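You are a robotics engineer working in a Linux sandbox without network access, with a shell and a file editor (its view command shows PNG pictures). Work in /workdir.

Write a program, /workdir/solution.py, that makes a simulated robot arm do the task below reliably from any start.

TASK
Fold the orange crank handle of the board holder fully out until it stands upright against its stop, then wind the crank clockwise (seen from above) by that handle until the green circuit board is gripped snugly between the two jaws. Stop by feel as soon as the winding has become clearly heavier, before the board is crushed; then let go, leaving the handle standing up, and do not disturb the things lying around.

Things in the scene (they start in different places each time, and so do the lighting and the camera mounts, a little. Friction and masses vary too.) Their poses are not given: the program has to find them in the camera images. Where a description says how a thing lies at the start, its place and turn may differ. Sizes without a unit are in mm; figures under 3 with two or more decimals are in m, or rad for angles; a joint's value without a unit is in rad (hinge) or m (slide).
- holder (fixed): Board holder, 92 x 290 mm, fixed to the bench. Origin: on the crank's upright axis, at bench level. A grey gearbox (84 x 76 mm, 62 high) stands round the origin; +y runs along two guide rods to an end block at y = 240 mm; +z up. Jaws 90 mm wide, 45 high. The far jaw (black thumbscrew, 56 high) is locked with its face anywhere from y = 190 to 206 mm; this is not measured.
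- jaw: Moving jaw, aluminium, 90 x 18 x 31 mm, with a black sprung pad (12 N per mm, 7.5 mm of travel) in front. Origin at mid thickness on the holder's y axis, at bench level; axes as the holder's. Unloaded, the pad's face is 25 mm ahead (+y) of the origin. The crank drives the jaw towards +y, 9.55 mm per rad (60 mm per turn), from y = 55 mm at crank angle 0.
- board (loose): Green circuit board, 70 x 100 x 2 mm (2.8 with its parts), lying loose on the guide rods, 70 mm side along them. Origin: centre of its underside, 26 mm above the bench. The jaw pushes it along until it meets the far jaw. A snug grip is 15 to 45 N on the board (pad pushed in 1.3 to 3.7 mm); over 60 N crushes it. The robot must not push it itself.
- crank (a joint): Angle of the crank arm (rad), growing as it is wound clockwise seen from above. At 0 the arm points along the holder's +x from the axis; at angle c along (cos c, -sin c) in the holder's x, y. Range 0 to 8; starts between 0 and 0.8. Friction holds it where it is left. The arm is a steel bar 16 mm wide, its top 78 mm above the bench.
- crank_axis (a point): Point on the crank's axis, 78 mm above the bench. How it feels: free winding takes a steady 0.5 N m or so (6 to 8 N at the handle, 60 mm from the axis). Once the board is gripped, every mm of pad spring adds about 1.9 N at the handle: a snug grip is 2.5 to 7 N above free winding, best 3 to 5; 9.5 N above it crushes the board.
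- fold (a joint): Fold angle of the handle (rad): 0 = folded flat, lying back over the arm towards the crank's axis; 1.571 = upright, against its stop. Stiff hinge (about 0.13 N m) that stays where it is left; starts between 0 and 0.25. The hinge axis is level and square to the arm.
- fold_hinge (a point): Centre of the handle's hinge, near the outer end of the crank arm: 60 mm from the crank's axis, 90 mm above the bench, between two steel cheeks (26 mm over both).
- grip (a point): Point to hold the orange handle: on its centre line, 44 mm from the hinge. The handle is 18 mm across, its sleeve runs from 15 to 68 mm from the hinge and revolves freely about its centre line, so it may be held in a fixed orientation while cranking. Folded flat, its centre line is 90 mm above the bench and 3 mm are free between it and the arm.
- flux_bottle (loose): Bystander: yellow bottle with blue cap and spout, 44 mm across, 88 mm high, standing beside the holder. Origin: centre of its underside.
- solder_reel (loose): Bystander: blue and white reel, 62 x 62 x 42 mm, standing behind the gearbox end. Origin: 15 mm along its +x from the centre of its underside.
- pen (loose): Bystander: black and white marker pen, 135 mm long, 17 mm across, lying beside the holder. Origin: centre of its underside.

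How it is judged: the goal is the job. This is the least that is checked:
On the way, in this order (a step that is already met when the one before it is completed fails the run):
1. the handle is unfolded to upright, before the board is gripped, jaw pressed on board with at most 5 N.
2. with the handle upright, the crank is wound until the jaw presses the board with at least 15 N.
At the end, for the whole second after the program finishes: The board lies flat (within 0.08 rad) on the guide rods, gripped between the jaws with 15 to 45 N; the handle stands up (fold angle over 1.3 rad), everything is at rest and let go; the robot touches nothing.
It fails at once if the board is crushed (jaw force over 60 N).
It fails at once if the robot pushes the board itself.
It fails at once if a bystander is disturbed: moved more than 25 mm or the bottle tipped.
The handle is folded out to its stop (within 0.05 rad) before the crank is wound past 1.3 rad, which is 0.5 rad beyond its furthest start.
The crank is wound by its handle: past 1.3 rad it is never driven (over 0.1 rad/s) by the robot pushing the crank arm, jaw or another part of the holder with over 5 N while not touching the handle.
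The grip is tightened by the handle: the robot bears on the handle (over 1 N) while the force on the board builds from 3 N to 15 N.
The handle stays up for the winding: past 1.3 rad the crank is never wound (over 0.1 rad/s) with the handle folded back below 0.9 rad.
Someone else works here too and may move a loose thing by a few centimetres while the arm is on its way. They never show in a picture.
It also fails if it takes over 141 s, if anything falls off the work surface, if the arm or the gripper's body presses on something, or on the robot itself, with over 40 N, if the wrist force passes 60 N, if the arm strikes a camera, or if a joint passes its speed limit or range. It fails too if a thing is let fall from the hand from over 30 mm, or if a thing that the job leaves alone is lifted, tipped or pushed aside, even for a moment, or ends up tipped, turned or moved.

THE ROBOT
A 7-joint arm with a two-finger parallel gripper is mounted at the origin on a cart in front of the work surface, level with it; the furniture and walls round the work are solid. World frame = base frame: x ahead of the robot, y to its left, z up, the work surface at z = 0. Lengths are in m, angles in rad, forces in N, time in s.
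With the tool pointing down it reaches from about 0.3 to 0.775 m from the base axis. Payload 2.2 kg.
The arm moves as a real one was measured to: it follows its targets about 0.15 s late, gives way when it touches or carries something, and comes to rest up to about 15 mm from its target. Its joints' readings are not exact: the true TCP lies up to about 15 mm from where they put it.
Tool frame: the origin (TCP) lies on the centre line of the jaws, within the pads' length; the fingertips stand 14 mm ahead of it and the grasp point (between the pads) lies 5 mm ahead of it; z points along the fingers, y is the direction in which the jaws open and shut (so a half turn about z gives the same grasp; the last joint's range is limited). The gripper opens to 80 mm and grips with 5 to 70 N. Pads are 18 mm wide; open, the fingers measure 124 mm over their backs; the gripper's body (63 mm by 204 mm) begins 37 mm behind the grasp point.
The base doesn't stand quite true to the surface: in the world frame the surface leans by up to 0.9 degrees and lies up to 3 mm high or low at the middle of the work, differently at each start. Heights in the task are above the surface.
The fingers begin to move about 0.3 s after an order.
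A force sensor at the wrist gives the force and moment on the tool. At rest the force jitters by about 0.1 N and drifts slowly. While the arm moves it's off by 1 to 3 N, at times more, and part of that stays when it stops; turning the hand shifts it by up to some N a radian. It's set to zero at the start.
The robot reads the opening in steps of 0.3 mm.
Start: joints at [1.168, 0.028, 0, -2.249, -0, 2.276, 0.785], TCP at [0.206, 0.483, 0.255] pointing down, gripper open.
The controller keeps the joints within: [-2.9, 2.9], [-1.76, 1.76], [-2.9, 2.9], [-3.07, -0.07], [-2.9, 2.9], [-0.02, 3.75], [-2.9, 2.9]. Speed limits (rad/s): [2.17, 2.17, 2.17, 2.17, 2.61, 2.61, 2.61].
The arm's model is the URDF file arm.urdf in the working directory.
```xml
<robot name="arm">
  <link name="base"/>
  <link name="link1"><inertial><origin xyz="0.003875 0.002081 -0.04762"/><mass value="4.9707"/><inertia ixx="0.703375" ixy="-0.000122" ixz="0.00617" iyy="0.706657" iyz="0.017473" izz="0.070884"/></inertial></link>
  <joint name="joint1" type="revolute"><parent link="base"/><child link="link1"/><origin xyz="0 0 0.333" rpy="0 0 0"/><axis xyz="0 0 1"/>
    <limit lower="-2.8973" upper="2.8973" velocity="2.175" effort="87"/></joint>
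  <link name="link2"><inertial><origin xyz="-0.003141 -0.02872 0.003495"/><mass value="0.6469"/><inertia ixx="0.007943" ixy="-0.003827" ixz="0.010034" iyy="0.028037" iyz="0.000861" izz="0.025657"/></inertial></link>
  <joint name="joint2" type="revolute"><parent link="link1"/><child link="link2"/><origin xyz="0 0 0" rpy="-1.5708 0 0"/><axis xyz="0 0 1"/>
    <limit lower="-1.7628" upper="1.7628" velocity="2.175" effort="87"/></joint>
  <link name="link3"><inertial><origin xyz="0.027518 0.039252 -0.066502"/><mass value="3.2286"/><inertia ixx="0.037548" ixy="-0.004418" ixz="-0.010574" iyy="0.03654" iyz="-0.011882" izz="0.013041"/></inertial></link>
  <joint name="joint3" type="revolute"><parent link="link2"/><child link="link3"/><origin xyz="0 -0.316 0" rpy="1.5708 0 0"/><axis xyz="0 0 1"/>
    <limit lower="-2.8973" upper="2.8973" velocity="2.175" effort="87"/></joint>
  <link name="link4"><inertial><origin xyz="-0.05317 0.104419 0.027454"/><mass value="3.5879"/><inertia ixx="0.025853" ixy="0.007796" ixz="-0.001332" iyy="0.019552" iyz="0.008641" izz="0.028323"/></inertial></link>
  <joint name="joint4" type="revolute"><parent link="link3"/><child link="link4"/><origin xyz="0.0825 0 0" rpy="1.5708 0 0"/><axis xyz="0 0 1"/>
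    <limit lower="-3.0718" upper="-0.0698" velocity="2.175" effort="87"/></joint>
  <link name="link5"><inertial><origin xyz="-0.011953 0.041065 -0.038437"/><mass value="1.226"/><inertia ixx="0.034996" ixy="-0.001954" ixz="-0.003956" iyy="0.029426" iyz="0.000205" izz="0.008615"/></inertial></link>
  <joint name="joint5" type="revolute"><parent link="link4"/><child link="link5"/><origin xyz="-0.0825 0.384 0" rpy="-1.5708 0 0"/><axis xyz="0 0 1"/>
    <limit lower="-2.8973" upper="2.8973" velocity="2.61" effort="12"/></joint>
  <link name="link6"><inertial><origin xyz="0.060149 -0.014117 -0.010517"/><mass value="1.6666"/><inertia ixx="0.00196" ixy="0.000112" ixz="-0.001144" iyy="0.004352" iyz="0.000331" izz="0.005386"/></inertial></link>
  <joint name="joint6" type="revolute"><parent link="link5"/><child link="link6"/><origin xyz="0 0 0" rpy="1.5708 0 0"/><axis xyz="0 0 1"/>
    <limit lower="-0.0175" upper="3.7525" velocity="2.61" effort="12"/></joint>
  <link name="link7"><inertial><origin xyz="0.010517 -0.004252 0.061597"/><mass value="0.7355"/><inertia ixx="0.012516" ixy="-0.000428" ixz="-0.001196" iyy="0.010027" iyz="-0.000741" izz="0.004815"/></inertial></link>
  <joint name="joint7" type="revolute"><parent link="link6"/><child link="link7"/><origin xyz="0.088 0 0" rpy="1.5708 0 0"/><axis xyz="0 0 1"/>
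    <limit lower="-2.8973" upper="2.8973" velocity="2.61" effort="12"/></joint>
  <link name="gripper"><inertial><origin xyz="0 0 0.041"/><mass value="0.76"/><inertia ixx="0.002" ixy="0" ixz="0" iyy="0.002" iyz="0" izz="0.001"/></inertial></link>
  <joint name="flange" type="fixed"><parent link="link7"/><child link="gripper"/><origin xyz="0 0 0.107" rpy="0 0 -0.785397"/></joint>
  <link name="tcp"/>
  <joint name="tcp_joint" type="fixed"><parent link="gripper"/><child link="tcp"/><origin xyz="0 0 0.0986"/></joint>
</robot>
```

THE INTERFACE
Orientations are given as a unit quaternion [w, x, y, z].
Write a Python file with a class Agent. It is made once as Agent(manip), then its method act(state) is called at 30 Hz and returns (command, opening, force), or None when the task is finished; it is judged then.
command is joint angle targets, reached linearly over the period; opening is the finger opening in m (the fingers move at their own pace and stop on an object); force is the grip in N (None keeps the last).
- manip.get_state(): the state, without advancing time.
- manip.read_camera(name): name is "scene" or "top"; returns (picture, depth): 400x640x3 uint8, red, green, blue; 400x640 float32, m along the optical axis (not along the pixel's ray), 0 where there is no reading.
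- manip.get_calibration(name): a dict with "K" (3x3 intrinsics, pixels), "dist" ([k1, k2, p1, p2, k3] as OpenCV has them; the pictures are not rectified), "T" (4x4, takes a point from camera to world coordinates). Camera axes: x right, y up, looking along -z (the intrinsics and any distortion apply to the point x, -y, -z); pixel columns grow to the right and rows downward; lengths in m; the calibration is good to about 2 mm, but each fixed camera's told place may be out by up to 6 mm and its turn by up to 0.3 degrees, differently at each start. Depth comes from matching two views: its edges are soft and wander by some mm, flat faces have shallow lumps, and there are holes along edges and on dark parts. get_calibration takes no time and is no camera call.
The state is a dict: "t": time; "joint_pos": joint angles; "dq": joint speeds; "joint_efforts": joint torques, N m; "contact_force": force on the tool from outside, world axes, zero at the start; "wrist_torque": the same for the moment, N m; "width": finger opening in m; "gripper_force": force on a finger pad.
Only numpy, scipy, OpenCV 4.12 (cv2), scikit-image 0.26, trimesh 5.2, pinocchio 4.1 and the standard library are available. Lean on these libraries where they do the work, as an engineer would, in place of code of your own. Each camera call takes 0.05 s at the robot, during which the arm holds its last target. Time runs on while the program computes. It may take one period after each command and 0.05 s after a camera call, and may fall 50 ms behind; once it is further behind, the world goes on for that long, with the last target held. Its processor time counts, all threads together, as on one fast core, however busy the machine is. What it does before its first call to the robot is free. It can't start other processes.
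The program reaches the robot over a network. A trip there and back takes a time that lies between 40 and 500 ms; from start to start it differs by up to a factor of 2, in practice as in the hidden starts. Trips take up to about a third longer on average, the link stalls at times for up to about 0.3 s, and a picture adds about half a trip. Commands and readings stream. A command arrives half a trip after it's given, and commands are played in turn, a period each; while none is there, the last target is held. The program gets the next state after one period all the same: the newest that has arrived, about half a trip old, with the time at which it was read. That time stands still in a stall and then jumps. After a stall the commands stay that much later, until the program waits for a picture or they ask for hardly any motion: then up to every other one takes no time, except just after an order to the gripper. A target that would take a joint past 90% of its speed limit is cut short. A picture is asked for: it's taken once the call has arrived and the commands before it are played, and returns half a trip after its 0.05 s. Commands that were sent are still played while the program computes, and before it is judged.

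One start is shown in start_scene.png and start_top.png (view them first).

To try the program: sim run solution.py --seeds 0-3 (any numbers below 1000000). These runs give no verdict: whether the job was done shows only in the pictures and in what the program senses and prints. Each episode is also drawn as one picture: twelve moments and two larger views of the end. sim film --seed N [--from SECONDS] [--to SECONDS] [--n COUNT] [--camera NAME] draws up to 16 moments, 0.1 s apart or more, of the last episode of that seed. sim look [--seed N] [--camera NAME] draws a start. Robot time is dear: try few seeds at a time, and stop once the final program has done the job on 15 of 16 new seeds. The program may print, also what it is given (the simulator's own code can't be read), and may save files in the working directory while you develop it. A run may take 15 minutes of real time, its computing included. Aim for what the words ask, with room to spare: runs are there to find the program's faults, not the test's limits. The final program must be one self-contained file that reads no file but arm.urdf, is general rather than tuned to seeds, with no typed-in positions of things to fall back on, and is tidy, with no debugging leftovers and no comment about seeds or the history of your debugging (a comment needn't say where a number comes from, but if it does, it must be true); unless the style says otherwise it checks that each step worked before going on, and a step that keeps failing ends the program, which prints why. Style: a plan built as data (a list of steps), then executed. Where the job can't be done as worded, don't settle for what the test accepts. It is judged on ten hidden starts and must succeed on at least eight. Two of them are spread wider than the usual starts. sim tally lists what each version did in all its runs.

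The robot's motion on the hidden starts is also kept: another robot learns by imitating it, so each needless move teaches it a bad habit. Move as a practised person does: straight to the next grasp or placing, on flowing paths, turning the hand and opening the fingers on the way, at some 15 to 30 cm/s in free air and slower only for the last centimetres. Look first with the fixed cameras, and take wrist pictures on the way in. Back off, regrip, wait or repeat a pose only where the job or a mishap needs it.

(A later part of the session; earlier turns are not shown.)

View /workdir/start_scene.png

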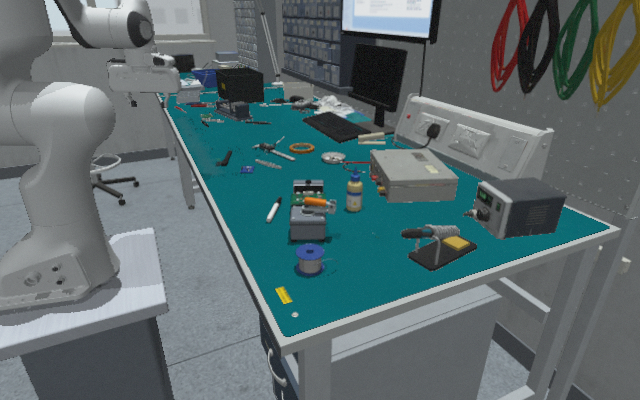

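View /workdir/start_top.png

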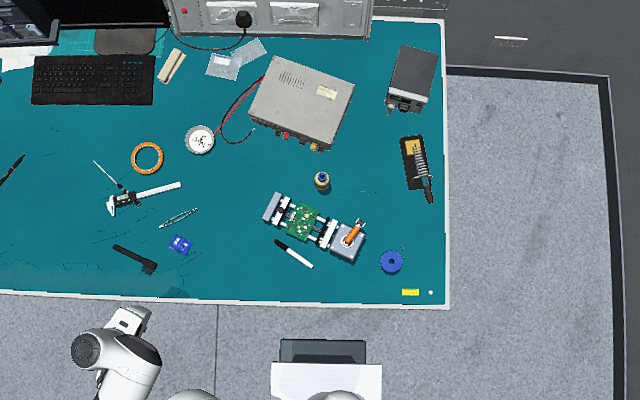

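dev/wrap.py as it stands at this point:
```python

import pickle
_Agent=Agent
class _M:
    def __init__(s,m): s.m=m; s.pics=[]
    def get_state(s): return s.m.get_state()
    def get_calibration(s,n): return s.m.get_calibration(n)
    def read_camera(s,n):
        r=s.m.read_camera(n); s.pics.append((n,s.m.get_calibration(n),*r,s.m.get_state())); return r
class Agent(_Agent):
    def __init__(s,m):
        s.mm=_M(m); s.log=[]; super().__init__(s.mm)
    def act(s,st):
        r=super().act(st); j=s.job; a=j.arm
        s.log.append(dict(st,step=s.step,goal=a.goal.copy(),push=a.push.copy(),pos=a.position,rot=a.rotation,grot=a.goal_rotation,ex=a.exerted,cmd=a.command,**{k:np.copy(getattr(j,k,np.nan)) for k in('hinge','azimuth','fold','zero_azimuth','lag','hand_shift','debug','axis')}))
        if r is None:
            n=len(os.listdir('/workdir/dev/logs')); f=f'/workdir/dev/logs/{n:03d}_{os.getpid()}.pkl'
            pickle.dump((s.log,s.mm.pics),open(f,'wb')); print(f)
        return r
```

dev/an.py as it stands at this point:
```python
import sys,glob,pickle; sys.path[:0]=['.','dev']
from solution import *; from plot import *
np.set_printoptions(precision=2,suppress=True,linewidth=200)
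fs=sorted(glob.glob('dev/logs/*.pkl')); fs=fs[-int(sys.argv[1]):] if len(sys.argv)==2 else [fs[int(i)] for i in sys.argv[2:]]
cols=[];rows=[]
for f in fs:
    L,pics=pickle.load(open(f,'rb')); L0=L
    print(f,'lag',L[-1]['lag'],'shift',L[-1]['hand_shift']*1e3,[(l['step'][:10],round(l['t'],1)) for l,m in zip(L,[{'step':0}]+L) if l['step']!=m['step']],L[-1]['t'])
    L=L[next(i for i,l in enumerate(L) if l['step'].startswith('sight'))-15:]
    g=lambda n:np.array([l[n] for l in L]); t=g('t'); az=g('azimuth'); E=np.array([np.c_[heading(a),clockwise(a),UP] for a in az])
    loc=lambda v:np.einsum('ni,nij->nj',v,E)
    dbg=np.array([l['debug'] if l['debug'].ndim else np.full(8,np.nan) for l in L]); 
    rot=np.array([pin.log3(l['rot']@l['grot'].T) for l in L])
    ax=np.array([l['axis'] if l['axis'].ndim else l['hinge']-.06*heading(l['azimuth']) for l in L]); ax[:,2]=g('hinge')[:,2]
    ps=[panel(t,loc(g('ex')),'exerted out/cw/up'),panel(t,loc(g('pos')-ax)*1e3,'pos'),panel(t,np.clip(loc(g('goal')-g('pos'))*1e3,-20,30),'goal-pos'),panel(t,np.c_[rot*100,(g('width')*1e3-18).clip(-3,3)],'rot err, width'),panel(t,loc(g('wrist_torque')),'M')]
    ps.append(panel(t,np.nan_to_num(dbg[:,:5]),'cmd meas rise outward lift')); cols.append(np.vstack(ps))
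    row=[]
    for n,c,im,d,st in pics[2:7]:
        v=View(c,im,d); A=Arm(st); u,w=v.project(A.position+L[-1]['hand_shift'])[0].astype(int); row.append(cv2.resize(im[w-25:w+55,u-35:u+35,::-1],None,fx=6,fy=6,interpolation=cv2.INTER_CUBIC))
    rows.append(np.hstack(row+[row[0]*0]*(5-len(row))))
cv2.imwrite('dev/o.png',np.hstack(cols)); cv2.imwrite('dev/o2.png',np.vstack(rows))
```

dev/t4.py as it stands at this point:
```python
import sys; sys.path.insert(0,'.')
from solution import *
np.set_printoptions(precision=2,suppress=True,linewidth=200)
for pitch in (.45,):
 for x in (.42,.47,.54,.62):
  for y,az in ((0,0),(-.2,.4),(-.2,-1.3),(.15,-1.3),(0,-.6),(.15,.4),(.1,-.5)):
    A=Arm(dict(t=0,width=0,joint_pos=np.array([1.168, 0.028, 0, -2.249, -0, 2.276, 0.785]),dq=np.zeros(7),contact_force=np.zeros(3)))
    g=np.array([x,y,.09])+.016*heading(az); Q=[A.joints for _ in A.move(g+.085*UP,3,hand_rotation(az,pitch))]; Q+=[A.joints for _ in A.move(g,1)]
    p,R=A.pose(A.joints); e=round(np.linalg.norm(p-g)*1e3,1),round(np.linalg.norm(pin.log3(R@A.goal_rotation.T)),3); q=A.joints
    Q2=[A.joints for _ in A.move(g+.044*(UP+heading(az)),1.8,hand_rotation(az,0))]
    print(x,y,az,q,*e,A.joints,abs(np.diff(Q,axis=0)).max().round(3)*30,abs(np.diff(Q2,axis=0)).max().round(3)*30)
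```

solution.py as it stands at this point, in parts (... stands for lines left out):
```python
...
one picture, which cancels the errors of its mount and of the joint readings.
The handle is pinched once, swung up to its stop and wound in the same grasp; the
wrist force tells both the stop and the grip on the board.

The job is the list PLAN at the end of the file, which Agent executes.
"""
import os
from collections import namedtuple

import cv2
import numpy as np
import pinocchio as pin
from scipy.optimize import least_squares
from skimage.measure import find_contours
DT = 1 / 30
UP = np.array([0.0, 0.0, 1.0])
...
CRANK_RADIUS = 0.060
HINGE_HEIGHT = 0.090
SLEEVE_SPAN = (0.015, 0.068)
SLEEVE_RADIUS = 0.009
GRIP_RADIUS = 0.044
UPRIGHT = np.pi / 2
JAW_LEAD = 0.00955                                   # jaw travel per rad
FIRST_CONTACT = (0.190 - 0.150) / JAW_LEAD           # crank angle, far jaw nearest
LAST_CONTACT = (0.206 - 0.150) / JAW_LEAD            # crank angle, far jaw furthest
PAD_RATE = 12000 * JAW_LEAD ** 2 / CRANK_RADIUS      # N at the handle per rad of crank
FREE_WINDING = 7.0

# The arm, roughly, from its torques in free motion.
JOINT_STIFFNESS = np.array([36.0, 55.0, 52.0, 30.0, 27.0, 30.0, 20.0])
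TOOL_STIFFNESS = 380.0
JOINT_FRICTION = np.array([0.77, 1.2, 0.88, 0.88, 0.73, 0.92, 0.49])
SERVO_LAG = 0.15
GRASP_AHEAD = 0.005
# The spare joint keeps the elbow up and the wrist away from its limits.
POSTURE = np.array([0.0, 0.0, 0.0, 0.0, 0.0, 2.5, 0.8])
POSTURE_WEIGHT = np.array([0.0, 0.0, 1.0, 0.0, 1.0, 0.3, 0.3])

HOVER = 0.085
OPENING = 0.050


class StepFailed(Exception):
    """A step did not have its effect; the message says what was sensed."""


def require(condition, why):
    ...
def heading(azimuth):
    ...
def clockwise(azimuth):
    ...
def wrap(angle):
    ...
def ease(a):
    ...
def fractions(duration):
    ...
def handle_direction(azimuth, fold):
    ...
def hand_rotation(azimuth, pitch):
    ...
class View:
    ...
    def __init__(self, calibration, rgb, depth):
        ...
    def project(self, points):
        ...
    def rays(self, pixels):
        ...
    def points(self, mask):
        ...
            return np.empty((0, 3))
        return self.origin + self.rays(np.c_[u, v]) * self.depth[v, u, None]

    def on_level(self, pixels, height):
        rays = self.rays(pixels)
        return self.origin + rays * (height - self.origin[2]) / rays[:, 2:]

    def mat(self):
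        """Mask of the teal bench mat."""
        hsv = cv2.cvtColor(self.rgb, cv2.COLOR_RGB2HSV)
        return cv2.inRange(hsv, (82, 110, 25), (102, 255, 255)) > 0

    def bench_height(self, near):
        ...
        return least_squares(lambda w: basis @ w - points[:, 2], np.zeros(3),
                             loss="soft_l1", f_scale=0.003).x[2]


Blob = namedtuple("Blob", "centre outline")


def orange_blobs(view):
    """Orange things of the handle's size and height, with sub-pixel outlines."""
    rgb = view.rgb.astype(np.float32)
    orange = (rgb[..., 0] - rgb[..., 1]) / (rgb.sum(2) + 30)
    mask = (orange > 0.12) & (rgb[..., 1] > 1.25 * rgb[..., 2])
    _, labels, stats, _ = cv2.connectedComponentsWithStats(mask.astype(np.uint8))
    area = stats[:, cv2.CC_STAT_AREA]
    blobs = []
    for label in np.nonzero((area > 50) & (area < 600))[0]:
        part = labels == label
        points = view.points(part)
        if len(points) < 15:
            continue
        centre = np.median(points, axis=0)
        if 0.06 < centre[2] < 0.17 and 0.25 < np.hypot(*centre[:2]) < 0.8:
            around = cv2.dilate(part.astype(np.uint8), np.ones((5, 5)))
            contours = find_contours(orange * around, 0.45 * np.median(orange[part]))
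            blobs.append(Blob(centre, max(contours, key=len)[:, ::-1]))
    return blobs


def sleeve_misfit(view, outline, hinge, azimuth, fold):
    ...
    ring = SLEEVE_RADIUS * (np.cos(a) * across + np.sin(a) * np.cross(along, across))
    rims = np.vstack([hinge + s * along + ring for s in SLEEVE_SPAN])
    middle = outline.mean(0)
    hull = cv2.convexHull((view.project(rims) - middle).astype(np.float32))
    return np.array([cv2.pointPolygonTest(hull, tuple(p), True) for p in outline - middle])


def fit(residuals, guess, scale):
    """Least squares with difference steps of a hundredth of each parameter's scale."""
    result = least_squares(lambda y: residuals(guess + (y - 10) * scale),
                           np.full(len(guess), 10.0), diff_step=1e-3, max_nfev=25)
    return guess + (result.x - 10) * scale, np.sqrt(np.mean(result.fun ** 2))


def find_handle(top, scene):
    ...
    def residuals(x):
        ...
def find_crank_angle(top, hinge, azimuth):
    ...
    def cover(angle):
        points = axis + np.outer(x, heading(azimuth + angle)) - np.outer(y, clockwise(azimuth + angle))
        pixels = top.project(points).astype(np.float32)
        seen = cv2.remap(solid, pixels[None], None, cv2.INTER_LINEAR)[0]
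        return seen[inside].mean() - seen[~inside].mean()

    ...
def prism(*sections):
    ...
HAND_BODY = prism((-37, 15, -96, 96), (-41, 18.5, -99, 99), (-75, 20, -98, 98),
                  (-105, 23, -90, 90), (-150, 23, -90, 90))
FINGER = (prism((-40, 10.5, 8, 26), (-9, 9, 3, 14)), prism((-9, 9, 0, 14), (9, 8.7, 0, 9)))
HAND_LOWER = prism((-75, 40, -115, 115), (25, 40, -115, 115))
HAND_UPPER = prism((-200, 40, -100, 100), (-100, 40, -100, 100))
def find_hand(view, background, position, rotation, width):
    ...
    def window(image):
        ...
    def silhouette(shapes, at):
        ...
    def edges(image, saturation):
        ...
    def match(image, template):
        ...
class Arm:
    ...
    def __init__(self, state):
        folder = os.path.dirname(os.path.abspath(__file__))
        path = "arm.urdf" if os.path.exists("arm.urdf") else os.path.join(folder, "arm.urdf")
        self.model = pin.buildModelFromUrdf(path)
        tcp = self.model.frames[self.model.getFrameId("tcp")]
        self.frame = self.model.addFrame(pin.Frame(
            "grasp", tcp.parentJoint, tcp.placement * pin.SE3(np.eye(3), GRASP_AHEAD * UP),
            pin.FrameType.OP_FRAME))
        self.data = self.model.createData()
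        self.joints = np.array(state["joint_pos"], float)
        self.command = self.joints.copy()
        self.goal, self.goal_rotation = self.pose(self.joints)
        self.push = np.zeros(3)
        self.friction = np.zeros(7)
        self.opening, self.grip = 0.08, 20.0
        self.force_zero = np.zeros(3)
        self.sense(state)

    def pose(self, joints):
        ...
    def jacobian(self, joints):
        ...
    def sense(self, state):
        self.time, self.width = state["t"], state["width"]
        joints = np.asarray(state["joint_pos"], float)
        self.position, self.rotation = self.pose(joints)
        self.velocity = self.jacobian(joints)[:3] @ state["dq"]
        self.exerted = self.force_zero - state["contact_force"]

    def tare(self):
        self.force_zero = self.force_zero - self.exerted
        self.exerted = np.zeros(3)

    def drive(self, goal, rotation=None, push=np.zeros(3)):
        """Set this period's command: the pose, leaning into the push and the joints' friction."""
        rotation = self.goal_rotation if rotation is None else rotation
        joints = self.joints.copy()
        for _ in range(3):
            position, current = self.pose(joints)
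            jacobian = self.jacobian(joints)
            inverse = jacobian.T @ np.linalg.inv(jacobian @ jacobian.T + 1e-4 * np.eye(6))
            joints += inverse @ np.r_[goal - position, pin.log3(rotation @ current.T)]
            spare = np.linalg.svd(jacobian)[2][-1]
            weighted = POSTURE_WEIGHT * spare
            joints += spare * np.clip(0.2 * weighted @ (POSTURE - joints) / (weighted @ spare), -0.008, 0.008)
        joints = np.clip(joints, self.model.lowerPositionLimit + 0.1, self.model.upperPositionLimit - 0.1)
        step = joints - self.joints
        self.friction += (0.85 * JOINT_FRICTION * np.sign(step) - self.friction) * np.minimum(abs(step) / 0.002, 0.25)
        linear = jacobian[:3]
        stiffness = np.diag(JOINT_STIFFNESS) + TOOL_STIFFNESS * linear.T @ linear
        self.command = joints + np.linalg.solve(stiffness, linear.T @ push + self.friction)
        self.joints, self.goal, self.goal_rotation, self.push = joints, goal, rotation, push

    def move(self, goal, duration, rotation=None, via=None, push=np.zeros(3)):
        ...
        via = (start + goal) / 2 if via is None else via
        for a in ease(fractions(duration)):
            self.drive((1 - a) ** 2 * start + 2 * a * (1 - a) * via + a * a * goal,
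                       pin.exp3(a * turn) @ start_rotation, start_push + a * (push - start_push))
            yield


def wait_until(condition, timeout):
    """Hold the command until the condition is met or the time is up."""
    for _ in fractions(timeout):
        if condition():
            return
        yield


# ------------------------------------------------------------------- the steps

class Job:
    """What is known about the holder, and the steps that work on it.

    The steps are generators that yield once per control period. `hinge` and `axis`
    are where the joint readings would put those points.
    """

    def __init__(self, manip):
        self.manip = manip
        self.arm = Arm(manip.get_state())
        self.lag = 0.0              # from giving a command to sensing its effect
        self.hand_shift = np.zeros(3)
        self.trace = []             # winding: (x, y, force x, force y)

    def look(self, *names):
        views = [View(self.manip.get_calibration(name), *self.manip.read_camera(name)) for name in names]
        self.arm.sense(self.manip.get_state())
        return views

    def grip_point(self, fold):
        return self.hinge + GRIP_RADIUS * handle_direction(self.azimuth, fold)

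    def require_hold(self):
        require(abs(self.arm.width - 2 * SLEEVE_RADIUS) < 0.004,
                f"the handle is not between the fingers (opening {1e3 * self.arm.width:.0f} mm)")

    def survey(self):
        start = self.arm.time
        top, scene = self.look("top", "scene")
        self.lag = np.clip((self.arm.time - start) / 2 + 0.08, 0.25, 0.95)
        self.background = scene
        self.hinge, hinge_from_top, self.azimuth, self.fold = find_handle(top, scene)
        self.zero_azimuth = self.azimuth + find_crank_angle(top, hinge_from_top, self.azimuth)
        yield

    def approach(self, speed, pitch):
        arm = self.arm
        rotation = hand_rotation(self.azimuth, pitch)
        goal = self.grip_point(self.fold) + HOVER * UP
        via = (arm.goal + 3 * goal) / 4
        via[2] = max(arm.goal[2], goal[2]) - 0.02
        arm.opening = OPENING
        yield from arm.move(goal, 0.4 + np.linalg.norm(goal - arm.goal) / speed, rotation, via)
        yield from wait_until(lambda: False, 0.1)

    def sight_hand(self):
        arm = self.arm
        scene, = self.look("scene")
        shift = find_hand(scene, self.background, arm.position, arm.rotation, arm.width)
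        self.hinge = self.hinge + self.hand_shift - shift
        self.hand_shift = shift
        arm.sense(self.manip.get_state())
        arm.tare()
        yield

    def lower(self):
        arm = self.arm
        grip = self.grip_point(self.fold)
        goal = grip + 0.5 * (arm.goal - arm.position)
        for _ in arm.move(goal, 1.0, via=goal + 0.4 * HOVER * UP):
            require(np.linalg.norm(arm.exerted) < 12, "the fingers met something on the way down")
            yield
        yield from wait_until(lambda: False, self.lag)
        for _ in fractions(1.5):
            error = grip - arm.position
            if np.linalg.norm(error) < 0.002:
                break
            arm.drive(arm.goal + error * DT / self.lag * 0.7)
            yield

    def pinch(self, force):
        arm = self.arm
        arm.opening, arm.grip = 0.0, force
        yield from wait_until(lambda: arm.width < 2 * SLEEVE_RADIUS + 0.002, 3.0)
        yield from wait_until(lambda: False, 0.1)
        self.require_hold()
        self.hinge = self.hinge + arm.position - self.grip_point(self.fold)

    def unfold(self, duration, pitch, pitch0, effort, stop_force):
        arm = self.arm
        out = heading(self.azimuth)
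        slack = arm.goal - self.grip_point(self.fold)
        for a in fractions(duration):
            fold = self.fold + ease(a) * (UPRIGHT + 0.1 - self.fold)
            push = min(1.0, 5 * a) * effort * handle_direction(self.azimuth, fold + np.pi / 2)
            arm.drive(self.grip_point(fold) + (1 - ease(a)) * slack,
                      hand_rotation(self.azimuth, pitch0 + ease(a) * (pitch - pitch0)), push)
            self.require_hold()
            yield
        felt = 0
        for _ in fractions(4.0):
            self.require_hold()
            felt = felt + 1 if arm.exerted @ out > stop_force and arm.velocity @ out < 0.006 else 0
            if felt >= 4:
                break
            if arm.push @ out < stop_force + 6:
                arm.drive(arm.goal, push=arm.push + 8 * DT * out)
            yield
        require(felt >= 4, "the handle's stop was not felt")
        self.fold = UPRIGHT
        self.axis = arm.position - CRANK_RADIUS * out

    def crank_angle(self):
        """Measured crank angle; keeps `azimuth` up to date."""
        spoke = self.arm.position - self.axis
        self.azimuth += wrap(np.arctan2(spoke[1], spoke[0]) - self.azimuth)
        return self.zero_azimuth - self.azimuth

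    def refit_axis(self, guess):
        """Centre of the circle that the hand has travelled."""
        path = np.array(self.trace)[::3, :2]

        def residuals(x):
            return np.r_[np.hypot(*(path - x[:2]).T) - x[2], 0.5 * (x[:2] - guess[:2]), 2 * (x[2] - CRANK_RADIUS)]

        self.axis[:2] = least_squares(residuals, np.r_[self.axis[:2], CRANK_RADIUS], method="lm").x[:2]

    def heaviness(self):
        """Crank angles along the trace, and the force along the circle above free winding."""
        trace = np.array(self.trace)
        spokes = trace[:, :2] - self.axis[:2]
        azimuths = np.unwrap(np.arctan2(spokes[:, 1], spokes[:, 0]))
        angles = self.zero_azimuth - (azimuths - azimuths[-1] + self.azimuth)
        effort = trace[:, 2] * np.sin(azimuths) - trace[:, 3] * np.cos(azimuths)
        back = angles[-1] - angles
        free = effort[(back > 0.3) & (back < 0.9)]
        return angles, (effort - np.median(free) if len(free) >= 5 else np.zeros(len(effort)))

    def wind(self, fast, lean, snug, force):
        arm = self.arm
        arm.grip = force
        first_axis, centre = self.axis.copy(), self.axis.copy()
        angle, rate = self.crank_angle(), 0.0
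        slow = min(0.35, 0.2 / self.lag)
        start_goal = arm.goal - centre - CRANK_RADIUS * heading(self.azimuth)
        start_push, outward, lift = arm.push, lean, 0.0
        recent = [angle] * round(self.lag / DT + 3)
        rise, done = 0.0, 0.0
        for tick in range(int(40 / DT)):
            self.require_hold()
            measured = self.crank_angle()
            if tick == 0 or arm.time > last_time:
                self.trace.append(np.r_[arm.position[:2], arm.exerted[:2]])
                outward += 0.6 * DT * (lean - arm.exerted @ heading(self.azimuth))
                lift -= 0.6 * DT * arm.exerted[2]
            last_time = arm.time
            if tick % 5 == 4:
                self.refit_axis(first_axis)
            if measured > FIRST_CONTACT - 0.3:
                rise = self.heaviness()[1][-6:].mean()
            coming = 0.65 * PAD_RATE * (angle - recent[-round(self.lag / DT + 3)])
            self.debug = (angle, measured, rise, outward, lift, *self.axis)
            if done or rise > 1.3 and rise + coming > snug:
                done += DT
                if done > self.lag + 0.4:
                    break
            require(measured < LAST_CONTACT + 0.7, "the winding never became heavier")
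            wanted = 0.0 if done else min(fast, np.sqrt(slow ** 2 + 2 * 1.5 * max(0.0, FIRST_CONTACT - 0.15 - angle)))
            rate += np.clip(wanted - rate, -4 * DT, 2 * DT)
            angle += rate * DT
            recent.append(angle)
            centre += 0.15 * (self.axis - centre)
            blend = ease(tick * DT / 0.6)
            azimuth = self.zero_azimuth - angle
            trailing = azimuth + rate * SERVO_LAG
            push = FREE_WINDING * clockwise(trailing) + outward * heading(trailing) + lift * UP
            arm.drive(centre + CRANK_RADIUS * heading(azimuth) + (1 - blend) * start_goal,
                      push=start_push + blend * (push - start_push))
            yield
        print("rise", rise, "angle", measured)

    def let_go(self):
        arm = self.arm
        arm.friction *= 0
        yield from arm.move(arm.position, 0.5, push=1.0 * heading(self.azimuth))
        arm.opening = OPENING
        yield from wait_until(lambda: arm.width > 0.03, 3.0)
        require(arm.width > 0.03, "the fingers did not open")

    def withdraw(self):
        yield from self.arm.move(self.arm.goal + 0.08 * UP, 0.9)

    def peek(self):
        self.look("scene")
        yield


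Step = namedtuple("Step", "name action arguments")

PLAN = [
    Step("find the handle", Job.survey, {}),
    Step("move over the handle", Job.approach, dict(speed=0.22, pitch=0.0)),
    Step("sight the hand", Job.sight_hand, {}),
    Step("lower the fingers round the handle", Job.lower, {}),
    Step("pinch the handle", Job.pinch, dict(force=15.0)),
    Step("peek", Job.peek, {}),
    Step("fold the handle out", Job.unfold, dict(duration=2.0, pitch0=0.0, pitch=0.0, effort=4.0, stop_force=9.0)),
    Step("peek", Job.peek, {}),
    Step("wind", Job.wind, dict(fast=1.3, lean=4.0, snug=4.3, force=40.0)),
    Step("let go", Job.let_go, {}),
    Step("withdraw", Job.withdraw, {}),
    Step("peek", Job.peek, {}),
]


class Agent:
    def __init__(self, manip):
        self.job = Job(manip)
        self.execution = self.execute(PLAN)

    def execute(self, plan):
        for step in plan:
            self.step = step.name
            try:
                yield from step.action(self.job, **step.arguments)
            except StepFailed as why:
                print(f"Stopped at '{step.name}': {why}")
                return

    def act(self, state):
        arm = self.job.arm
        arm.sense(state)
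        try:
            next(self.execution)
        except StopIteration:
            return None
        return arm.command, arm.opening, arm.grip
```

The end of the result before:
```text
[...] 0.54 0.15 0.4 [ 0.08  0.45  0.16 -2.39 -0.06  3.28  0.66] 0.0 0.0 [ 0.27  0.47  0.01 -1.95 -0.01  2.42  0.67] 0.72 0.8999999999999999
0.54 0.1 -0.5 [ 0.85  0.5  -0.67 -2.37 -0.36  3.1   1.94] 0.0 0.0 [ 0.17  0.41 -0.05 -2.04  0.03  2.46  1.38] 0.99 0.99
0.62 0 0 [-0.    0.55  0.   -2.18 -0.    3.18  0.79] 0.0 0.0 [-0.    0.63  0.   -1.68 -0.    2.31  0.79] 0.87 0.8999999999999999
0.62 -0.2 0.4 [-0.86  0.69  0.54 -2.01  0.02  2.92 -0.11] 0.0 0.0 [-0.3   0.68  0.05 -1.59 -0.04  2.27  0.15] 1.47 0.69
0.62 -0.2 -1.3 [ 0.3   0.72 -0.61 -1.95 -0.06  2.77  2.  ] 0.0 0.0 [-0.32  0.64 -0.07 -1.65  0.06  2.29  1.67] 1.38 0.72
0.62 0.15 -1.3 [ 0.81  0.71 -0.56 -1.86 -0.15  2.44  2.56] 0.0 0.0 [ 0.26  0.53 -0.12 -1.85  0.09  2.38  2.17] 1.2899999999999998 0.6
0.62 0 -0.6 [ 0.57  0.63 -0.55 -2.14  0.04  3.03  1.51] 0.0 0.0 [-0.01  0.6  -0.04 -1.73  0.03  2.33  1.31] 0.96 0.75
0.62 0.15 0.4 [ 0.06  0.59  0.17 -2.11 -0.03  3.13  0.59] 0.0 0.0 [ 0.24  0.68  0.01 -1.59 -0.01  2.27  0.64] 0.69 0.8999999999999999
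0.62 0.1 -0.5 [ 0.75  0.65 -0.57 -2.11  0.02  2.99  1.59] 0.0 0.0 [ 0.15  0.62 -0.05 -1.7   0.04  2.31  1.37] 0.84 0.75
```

```bash
cd /workdir; python - <<'E'
s=open('solution.py').read()
s=s.replace('''def orange_blobs(view):
    """Orange things of the handle's size and height, with sub-pixel outlines."""
    rgb = view.rgb.astype(np.float32)
    orange = (rgb[..., 0] - rgb[..., 1]) / (rgb.sum(2) + 30)
    mask = (orange > 0.12) & (rgb[..., 1] > 1.25 * rgb[..., 2])
''','''def orange_blobs(view):
    """Orange things of the handle's size and height, with sub-pixel outlines."""
    orange = view.orange()
    mask = (orange > ORANGE) & (view.rgb[..., 1] > 1.25 * view.rgb[..., 2])
''')
s=s.replace('''    def mat(self):''','''    def orange(self):
        """How much redder than green each pixel is, whatever the lighting."""
        rgb = self.rgb.astype(np.float32)
        return (rgb[..., 0] - rgb[..., 1]) / (rgb.sum(2) + 30)

    def sample(self, image, points):
        return cv2.remap(image, self.project(points).astype(np.float32)[None], None, cv2.INTER_LINEAR)[0]

    def mat(self):''')
s=s.replace('''        pixels = top.project(points).astype(np.float32)
        seen = cv2.remap(solid, pixels[None], None, cv2.INTER_LINEAR)[0]
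''','''        seen = top.sample(solid, points)
''')
s=s.replace('''def fit(residuals''','''def sleeve_cover(view, hinge, azimuth, folds):
    """For each fold angle, the share of the sleeve's centre line that looks orange."""
    orange = cv2.GaussianBlur((view.orange() > ORANGE).astype(np.float32), (0, 0), 2.0)
    along = np.linspace(SLEEVE_SPAN[0] + 0.005, SLEEVE_SPAN[1] - 0.005, 12)
    return np.array([view.sample(orange, hinge + np.outer(along, handle_direction(azimuth, fold))).mean()
                     for fold in folds])


def fit(residuals''')
s=s.replace('''HOVER = 0.085
OPENING = 0.050
''','''HOVER = 0.085                                        # high enough to see the hand against the mat
OPENING = 0.050
ORANGE = 0.12                                        # threshold on View.orange
''')
s=s.replace('''        self.friction = np.zeros(7)
''','''        self.friction = np.zeros(7)
        self.sag = np.zeros(3)
''')
s=s.replace('''    def tare(self):
        self.force_zero = self.force_zero - self.exerted
        self.exerted = np.zeros(3)
''','''    def tare(self):
        """At rest in free air: zero the force, and from now on make up for the arm's sag."""
        self.force_zero = self.force_zero - self.exerted
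        self.exerted = np.zeros(3)
        self.sag = self.sag + self.goal - self.position
        self.goal = self.position
''')
s=s.replace("np.r_[goal - position,","np.r_[goal + self.sag - position,")
s=s[:s.index('def wait_until')]+'''def wait_until(condition, timeout):
    """Hold the command until the condition is met or the time is up."""
    for _ in fractions(timeout):
        if condition():
            return
        yield


def pause(duration):
    yield from wait_until(lambda: False, duration)


class Winding:
    """The circle that the hand travels on the crank, and the effort felt along it."""

    def __init__(self, position, azimuth, zero_azimuth):
        self.azimuth, self.zero_azimuth = azimuth, zero_azimuth
        self.first_axis = position - CRANK_RADIUS * heading(azimuth)
        self.axis = self.first_axis.copy()
        self.path, self.forces = [], []

    @property
    def angle(self):
        return self.zero_azimuth - self.azimuth

    def add(self, position, force):
        self.path.append(position[:2])
        self.forces.append(force[:2])
        if len(self.path) % 5 == 0:
            self.refit_axis()
        spoke = position - self.axis
        self.azimuth += wrap(np.arctan2(spoke[1], spoke[0]) - self.azimuth)

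    def refit_axis(self):
        path = np.array(self.path[::3])

        def residuals(x):
            return np.r_[np.hypot(*(path - x[:2]).T) - x[2],
                         0.5 * (x[:2] - self.first_axis[:2]), 2 * (x[2] - CRANK_RADIUS)]

        self.axis[:2] = least_squares(residuals, np.r_[self.axis[:2], CRANK_RADIUS], method="lm").x[:2]

    def effort(self):
        """The present force along the circle, and how far it is above free winding."""
        spokes, forces = np.array(self.path) - self.axis[:2], np.array(self.forces)
        azimuths = np.unwrap(np.arctan2(spokes[:, 1], spokes[:, 0]))
        along = forces[:, 0] * np.sin(azimuths) - forces[:, 1] * np.cos(azimuths)
        now = along[-EFFORT_SAMPLES:].mean()
        # A snug grip builds up within 0.3 rad, so the stretch before that was free.
        behind = azimuths - azimuths[-1]
        free = along[(behind > 0.3) & (behind < 0.9)]
        return now, now - np.median(free) if len(free) >= 5 else 0.0


# ------------------------------------------------------------------- the steps

class Job:
    """What is known about the holder, and the steps that work on it.

    The steps are generators that yield once per control period. `hinge` is where the
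    joint readings would put the hinge, `seen_axis` where the scene camera puts the
    crank's axis, at the hinge's height.
    """

    def __init__(self, manip):
        self.manip = manip
        self.arm = Arm(manip.get_state())
        self.lag = 0.5                      # from giving a command to sensing its effect
        self.background = None              # scene picture without the hand at the holder
        self.hinge = self.seen_axis = None
        self.azimuth = self.zero_azimuth = self.fold = None
        self.pitch = 0.0

    def look(self, *names):
        views = [View(self.manip.get_calibration(name), *self.manip.read_camera(name)) for name in names]
        self.arm.sense(self.manip.get_state())
        return views

    def seen_hinge(self):
        return self.seen_axis + CRANK_RADIUS * heading(self.azimuth)

    def grip_point(self, fold):
        return self.hinge + GRIP_RADIUS * handle_direction(self.azimuth, fold)

    def require_hold(self):
        require(abs(self.arm.width - 2 * SLEEVE_RADIUS) < 0.004,
                f"the handle is not between the fingers (opening {1e3 * self.arm.width:.0f} mm)")

    def survey(self):
        """Find hinge, crank angle and fold; the time that the pictures take gives the lag."""
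        start = self.arm.time
        top, self.background = self.look("top", "scene")
        self.lag = np.clip((self.arm.time - start) / 2 + 0.08, 0.25, 0.95)
        self.hinge, hinge_from_top, self.azimuth, self.fold = find_handle(top, self.background)
        self.seen_axis = self.hinge - CRANK_RADIUS * heading(self.azimuth)
        self.zero_azimuth = self.azimuth + find_crank_angle(top, hinge_from_top, self.azimuth)
        yield

    def approach(self, speed):
        """Go above the handle, pitched forward as far as suits the wrist at that reach."""
        arm = self.arm
        self.pitch = np.interp(np.hypot(*self.seen_axis[:2]), [0.42, 0.62], [0.1, 0.45])
        goal = self.grip_point(self.fold) + HOVER * UP
        via = (arm.goal + 3 * goal) / 4
        via[2] = max(arm.goal[2] - 0.02, goal[2])
        arm.opening = OPENING
        yield from arm.move(goal, 0.4 + np.linalg.norm(goal - arm.goal) / speed,
                            hand_rotation(self.azimuth, self.pitch), via)
        yield from pause(0.1)

    def sight_hand(self):
        arm = self.arm
        scene, = self.look("scene")
        self.hinge = self.seen_hinge() - find_hand(scene, self.background, arm.position, arm.rotation, arm.width)
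        arm.sense(self.manip.get_state())
        arm.tare()
        yield

    def pinch(self, depth, force):
        """Lower the fingers round the handle; they shut as the hand arrives."""
        arm = self.arm
        goal = self.grip_point(self.fold) - depth * UP
        for _ in arm.move(goal, 1.1, via=goal + 0.45 * HOVER * UP):
            require(np.linalg.norm(arm.exerted) < 12, "the fingers met something on the way down")
            yield
        arm.opening, arm.grip = 0.0, force
        yield from wait_until(lambda: arm.width < 2 * SLEEVE_RADIUS + 0.002, 3.0)
        yield from pause(0.1)
        self.require_hold()
        miss = arm.position - goal
        require(abs(miss[2]) < 0.007, f"the hand is {1e3 * miss[2]:.0f} mm off the handle's height")
        self.hinge = self.hinge + arm.position - self.grip_point(self.fold)

    def unfold(self, duration, swing, effort, stop_force):
        """Swing the handle up and press it on its stop.

        The hand turns part of the way with it; the rest is a pivot between the pads.
        """
        arm = self.arm
        out = heading(self.azimuth)
        slack = arm.goal - self.grip_point(self.fold)
        for a in fractions(duration):
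            fold = self.fold + ease(a) * (UPRIGHT + 0.1 - self.fold)
            force = effort * ease(4 * a) + (stop_force - effort) * ease(4 * a - 3)
            arm.drive(self.grip_point(fold) + (1 - ease(a)) * slack + ease(a) * 0.002 * UP,
                      hand_rotation(self.azimuth, self.pitch - swing * ease(a)),
                      force * handle_direction(self.azimuth, min(fold, UPRIGHT) + np.pi / 2))
            self.require_hold()
            yield
        felt = 0
        for a in fractions(4.0):
            self.require_hold()
            felt = felt + 1 if arm.exerted @ out > stop_force and abs(arm.velocity @ out) < 0.008 else 0
            if felt >= 3:
                break
            if 4.0 * a > self.lag and arm.push @ out < stop_force + 8:
                arm.drive(arm.goal, push=arm.push + 6 * DT * out)
            yield
        require(felt >= 3, "the handle's stop was not felt")
        beyond = (arm.position - self.hinge) @ out
        require(-0.006 < beyond < 0.015, f"the hand stopped {1e3 * beyond:.0f} mm from over the hinge")
        self.fold = UPRIGHT

    def wind(self, fast, lean, snug, force):
        """Wind briskly while the jaw cannot yet grip the board, then slowly and by feel.

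        The hand leans outwards to keep the handle on its stop. It stops when the rise
        felt, plus what the commands still under way will add, makes a snug grip.
        """
        arm = self.arm
        arm.grip = force
        winding = Winding(arm.position, self.azimuth, self.zero_azimuth)
        slow, slow_from = min(0.35, 0.2 / self.lag), FIRST_CONTACT - 0.2
        delay = round(self.lag / DT) + EFFORT_SAMPLES // 2
        angles = [winding.angle] * (delay + 1)          # commanded crank angles
        centre, start_offset, start_push = winding.axis.copy(), arm.goal - arm.position, arm.push
        outward, lift, rate = lean, 0.0, 0.0
        read_at, stale, resting = None, 0, 0.0
        for tick in range(round(45 / DT)):
            self.require_hold()
            stale, read_at = (stale + 1 if arm.time == read_at else 0), arm.time
            if not stale:
                winding.add(arm.position, arm.exerted)
                self.azimuth = winding.azimuth
                if tick * DT > self.lag + 0.5:
                    outward += 0.3 * DT / self.lag * (lean - arm.exerted @ heading(self.azimuth))
                    lift -= 0.3 * DT / self.lag * arm.exerted[2]
            effort, rise = winding.effort()
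            require(effort < 3 * FREE_WINDING, f"the crank is jammed ({effort:.0f} N)")
            require(winding.angle < LAST_CONTACT + 0.6, "the winding never became heavier")
            require(angles[-1] - winding.angle < 0.8 + rate * (self.lag + 0.6) + 0.5 * (resting == 0),
                    "the crank does not follow the hand")
            self.debug = (angles[-1], winding.angle, rise, outward, lift, *winding.axis)

            coming = RISE_PER_COMMAND * (angles[-1] - angles[max(0, len(angles) - 1 - delay - stale)])
            heavier = winding.angle > slow_from and rise > 0.3 * snug and rise + coming > snug
            if heavier or resting:
                resting += DT
            if resting > self.lag + 0.3 and not stale:
                if rise > 0.75 * snug:
                    break
                resting = 0.0

            wanted = 0.0 if resting else min(fast, np.sqrt(slow ** 2 + 3.0 * max(0.0, slow_from - angles[-1])))
            rate += np.clip(wanted - rate, -4 * DT, 2 * DT)
            angles.append(angles[-1] + rate * DT)
            centre += 0.15 * (winding.axis - centre)
            azimuth = self.zero_azimuth - angles[-1]
            trailing = azimuth + rate * SERVO_LAG
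            push = FREE_WINDING * clockwise(trailing) + outward * heading(trailing) + lift * UP
            blend = ease(tick * DT / 0.5)
            arm.drive(centre + CRANK_RADIUS * heading(azimuth) + (1 - blend) * start_offset,
                      push=start_push + blend * (push - start_push))
            yield
        else:
            raise StepFailed("the winding took too long")
        self.report = f"{rise:.1f} N above free winding at a crank angle of {winding.angle:.2f} rad"
        require(rise < 7.0, f"the grip is too tight: {self.report}")

    def let_go(self):
        """Take the load off the handle before opening, so that the hand does not spring."""
        arm = self.arm
        arm.friction = np.zeros(7)
        for a in fractions(0.1) if False else ():
            pass
        yield from arm.move(arm.position, 0.4)
        arm.opening = OPENING
        yield from wait_until(lambda: arm.width > 0.025, 3.0)
        require(arm.width > 0.025, "the fingers did not open")

    def withdraw(self):
        yield from self.arm.move(self.arm.goal + HOVER * UP, 0.9)

    def check_upright(self):
        scene, = self.look("scene")
        cover, = sleeve_cover(scene, self.seen_hinge(), self.azimuth, [UPRIGHT])
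        require(cover > 0.5, "the handle is not seen standing upright")
        print(f"Done: {self.report}; the handle stands upright.")
        yield

    def find_fold(self):
        """After a lost grasp: see how far the handle is folded out now."""
        scene, = self.look("scene")
        folds = np.linspace(0, UPRIGHT, 40)
        cover = sleeve_cover(scene, self.seen_hinge(), self.azimuth, folds)
        require(cover.max() > 0.5, "the handle is no longer seen on its hinge")
        self.fold = folds[cover.argmax()]
        yield


# -------------------------------------------------------------------- the plan

# A failed step runs its `recovery` steps; the plan then goes on from `retry_from`, or ends.
Step = namedtuple("Step", "name action arguments recovery retry_from", defaults=({}, (), None))

LET_GO = Step("let go", Job.let_go)
WITHDRAW = Step("withdraw", Job.withdraw)
BACK_OFF = (LET_GO, WITHDRAW, Step("see the fold", Job.find_fold))
TRIES = 3

PLAN = [
    Step("survey", Job.survey, retry_from="survey"),
    Step("approach", Job.approach, dict(speed=0.21)),
    Step("sight the hand", Job.sight_hand, retry_from="sight the hand"),
    Step("pinch the handle", Job.pinch, dict(depth=0.002, force=15.0), BACK_OFF, "approach"),
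    Step("fold it out", Job.unfold, dict(duration=1.7, swing=0.65, effort=4.5, stop_force=9.0),
         BACK_OFF, "approach"),
    Step("wind", Job.wind, dict(fast=1.4, lean=5.5, snug=4.4, force=40.0), (LET_GO, WITHDRAW)),
    LET_GO,
    WITHDRAW,
    Step("check the handle", Job.check_upright, retry_from="check the handle"),
]


class Agent:
    def __init__(self, manip):
        self.job = Job(manip)
        self.execution = self.execute(PLAN)

    def attempt(self, step):
        """Run one step; the result says whether it worked."""
        try:
            yield from step.action(self.job, **step.arguments)
        except StepFailed as why:
            print(f"'{step.name}' failed: {why}")
            return False
        return True

    def execute(self, plan):
        names = [step.name for step in plan]
        failures = Counter()
        index = 0
        while index < len(plan):
            step = plan[index]
            if (yield from self.attempt(step)):
                index += 1
                continue
            failures[step.name] += 1
            recovered = True
            for recovery in step.recovery:
                recovered = recovered and (yield from self.attempt(recovery))
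            if not recovered or step.retry_from is None or failures[step.name] >= TRIES:
                print(f"Giving up at '{step.name}'.")
                return
            index = names.index(step.retry_from)

    def act(self, state):
        arm = self.job.arm
        arm.sense(state)
        try:
            next(self.execution)
        except StopIteration:
            return None
        return arm.command, arm.opening, arm.grip
'''
s=s.replace('''        for a in fractions(0.1) if False else ():
            pass
''','').replace("        arm.friction = np.zeros(7)\n        yield from arm.move","        yield from arm.move")
s=s.replace("import namedtuple","import Counter, namedtuple")
s=s.replace('''            require(angles[-1] - winding.angle < 0.8 + rate * (self.lag + 0.6) + 0.5 * (resting == 0),
                    "the crank does not follow the hand")
''','')
s=s.replace('''            heavier =''','''            heavier =''').replace('''            coming = RISE_PER_COMMAND * (angles[-1] - angles[max(0, len(angles) - 1 - delay - stale)])
''','''            played = angles[max(0, len(angles) - 1 - delay - stale)]
            require(played - winding.angle < 1.0, "the crank does not follow the hand")
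            coming = RISE_PER_COMMAND * (angles[-1] - played)
''')
s=s.replace('''SERVO_LAG = 0.15
''','''SERVO_LAG = 0.15
RISE_PER_COMMAND = 0.65 * PAD_RATE                   # the arm gives way for the rest
EFFORT_SAMPLES = 6
''').replace("        self.pitch = 0.0\n","        self.pitch = 0.0\n        self.report = \"\"\n")
open('solution.py','w').write(s)
E
python - <<'E'
s=open('/workdir/dev/wrap.py').read()
s=s.replace("    def act(s,st):\n","    def attempt(s,step):\n        s.step=step.name; return (yield from super().attempt(step))\n    def act(s,st):\n").replace("'hand_shift','debug','axis'","'seen_axis','debug'")
open('/workdir/dev/wrap.py','w').write(s)
s=open('/workdir/dev/an.py').read()
s=s.replace("'shift',L[-1]['hand_shift']*1e3,","").replace("+L[-1]['hand_shift']","").replace("l['axis'] if l['axis'].ndim else l['hinge']-.06*heading(l['azimuth'])","L[-1]['debug'][5:] if l['step'] in('wind','let go','withdraw','check the handle') and l['debug'].ndim else l['hinge']-.06*heading(l['azimuth'])")
s=s.replace("    ps=[","""    w=g('step')=='wind'; pos=g('pos')
    if w.sum()>60:
        ex=loc(g('ex'))[w]; m=dbg[w,1]; r=dbg[w,2]; sp=np.hypot(*(pos[w]-ax[w])[:,:2].T); i0=np.argmax(w); p0=np.nonzero(g('step')=='fold it out')[0][0]
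        sel=m>m[-1]-.7; cs=np.arange(m[-1]-.5,m[-1],.002); c=cs[np.argmin([np.std(ex[sel,1]-PAD_RATE*np.maximum(0,m[sel]-c)) for c in cs])]
        print('  pinch miss',loc(pos-g('goal'))[p0-1]*1e3,'stop',((pos[i0]-L[i0]['hinge'])@E[i0]*1e3),'axis move',(dbg[w][-1,5:]-dbg[w][0,5:])@E[i0]*1e3,'minradial',ex[:,0].min().round(1),'r',(sp.min()*1e3).round(1),(sp.max()*1e3).round(1),'contact',round(c,2),'N by travel',round((m[-1]-c)*114.6,1),'N by rise',round(r[-1]*6.28,1),'free',round(ex[-1,1]-r[-1],1))
    ps=[""")
open('/workdir/dev/an.py','w').write(s)
E
sed -i 's/^for pitch in (.45,):/for _ in (0,):/; s/    A=Arm/    pitch=np.interp(np.hypot(x,y),[.42,.62],[.1,.45]); A=Arm/; s/hand_rotation(az,0))\]/hand_rotation(az,pitch-.65))]/' dev/t4.py; python dev/t4.py
```

```text
0.42 0 0 [-0.    0.16  0.   -2.67 -0.    2.93  0.79] 0.0 0.0 [-0.    0.4   0.   -2.02 -0.    1.87  0.79] 0.84 1.1099999999999999
0.42 -0.2 0.4 [-0.78  0.25  0.34 -2.55  0.21  2.9  -0.27] 0.0 0.0 [-0.19  0.37 -0.08 -2.08 -0.29  2.05  0.3 ] 1.1099999999999999 0.9299999999999999
0.42 -0.2 -1.3 [-0.11  0.25 -0.34 -2.55 -0.22  2.9   1.86] 0.0 0.0 [-0.71  0.37  0.08 -2.08  0.29  2.05  1.27] 1.44 0.9299999999999999
0.42 0.15 -1.3 [ 0.64  0.2  -0.3  -2.57 -0.22  2.74  2.63] 0.0 0.0 [-0.01  0.13  0.08 -2.48  0.72  2.36  1.58] 1.1099999999999999 1.2899999999999998
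0.42 0 -0.6 [ 0.15  0.16 -0.17 -2.67 -0.12  2.91  1.49] 0.0 0.0 [-0.22  0.35  0.06 -2.11  0.22  1.94  1.1 ] 0.8999999999999999 1.02
0.42 0.15 0.4 [ 0.31  0.21  0.03 -2.62  0.01  2.97  0.72] 0.0 0.0 [ 0.36  0.43 -0.   -1.95 -0.02  1.89  0.75] 0.5399999999999999 1.1099999999999999
0.42 0.1 -0.5 [ 0.45  0.18 -0.24 -2.64 -0.16  2.9   1.66] 0.0 0.0 [-0.02  0.34  0.07 -2.12  0.27  1.99  1.17] 0.72 0.99
0.47 0 0 [-0.    0.25  0.   -2.56 -0.    3.    0.79] 0.0 0.0 [-0.    0.47  0.   -1.89 -0.    1.9   0.79] 0.84 1.14
0.47 -0.2 0.4 [-0.86  0.36  0.45 -2.43  0.2   2.92 -0.25] 0.0 0.0 [-0.19  0.45 -0.07 -1.94 -0.23  2.06  0.27] 1.02 0.99
0.47 -0.2 -1.3 [ 0.06  0.36 -0.45 -2.42 -0.22  2.89  1.94] 0.0 0.0 [-0.64  0.43  0.08 -1.98  0.26  2.1   1.36] 1.44 1.02
0.47 0.15 -1.3 [ 0.76  0.32 -0.43 -2.41 -0.22  2.67  2.63] 0.0 0.0 [-0.03  0.22  0.12 -2.34  0.59  2.39  1.71] 1.2 1.0799999999999998
0.47 0 -0.6 [ 0.32  0.26 -0.32 -2.55 -0.13  2.95  1.53] 0.0 0.0 [-0.19  0.42  0.06 -1.98  0.2   1.98  1.14] 0.9299999999999999 1.02
0.47 0.15 0.4 [ 0.23  0.3   0.07 -2.51  0.01  3.03  0.68] 0.0 0.0 [ 0.34  0.51 -0.01 -1.83 -0.03  1.92  0.73] 0.57 1.14
0.47 0.1 -0.5 [ 0.57  0.29 -0.36 -2.52 -0.18  2.94  1.69] 0.0 0.0 [-0.    0.42  0.07 -1.99  0.23  2.02  1.21] 0.75 0.99
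0.54 0 0 [-0.    0.39  0.   -2.39 -0.    3.09  0.79] 0.0 0.0 [-0.    0.58  0.   -1.7  -0.    1.95  0.79] 0.87 1.17
0.54 -0.2 0.4 [-0.88  0.51  0.52 -2.25  0.19  2.95 -0.25] 0.0 0.0 [-0.21  0.57 -0.04 -1.73 -0.16  2.08  0.23] 1.2899999999999998 1.02
0.54 -0.2 -1.3 [ 0.28  0.54 -0.61 -2.23 -0.11  2.87  1.96] 0.0 0.0 [-0.53  0.54  0.06 -1.8   0.2   2.14  1.47] 1.47 1.05
0.54 0.15 -1.3 [ 0.86  0.51 -0.55 -2.17 -0.16  2.57  2.59] 0.0 0.0 [ 0.01  0.36  0.09 -2.12  0.4   2.39  1.88] 1.26 0.96
0.54 0 -0.6 [ 0.48  0.43 -0.46 -2.37 -0.06  3.    1.53] 0.0 0.0 [-0.15  0.54  0.05 -1.79  0.15  2.02  1.2 ] 0.96 1.02
0.54 0.15 0.4 [ 0.13  0.43  0.13 -2.34 -0.01  3.11  0.64] 0.0 0.0 [ 0.3   0.62 -0.01 -1.64 -0.03  1.96  0.69] 0.6 1.2
0.54 0.1 -0.5 [ 0.71  0.45 -0.5  -2.34 -0.08  2.98  1.64] 0.0 0.0 [ 0.03  0.54  0.05 -1.79  0.17  2.05  1.26] 0.75 0.99
0.62 0 0 [-0.    0.55  0.   -2.18 -0.    3.18  0.79] 0.0 0.0 [-0.    0.74  0.   -1.44 -0.    1.98  0.79] 0.87 1.23
0.62 -0.2 0.4 [-0.86  0.69  0.54 -2.01  0.02  2.92 -0.11] 0.0 0.0 [-0.21  0.78 -0.02 -1.39 -0.11  2.    0.21] 1.47 0.96
0.62 -0.2 -1.3 [ 0.3   0.72 -0.61 -1.95 -0.06  2.77  2.  ] 0.0 0.0 [-0.44  0.71  0.03 -1.5   0.15  2.08  1.58] 1.38 0.87
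0.62 0.15 -1.3 [ 0.81  0.71 -0.56 -1.86 -0.15  2.44  2.56] 0.0 0.0 [ 0.08  0.54  0.02 -1.82  0.25  2.31  2.01] 1.2899999999999998 0.8099999999999999
0.62 0 -0.6 [ 0.57  0.63 -0.55 -2.14  0.04  3.03  1.51] 0.0 0.0 [-0.09  0.69  0.02 -1.53  0.1   2.05  1.26] 0.96 1.02
0.62 0.15 0.4 [ 0.06  0.59  0.17 -2.11 -0.03  3.13  0.59] 0.0 0.0 [ 0.26  0.8  -0.01 -1.34 -0.03  1.94  0.66] 0.69 1.23
0.62 0.1 -0.5 [ 0.75  0.65 -0.57 -2.11  0.02  2.99  1.59] 0.0 0.0 [ 0.06  0.71  0.02 -1.51  0.11  2.04  1.31] 0.84 0.99
```

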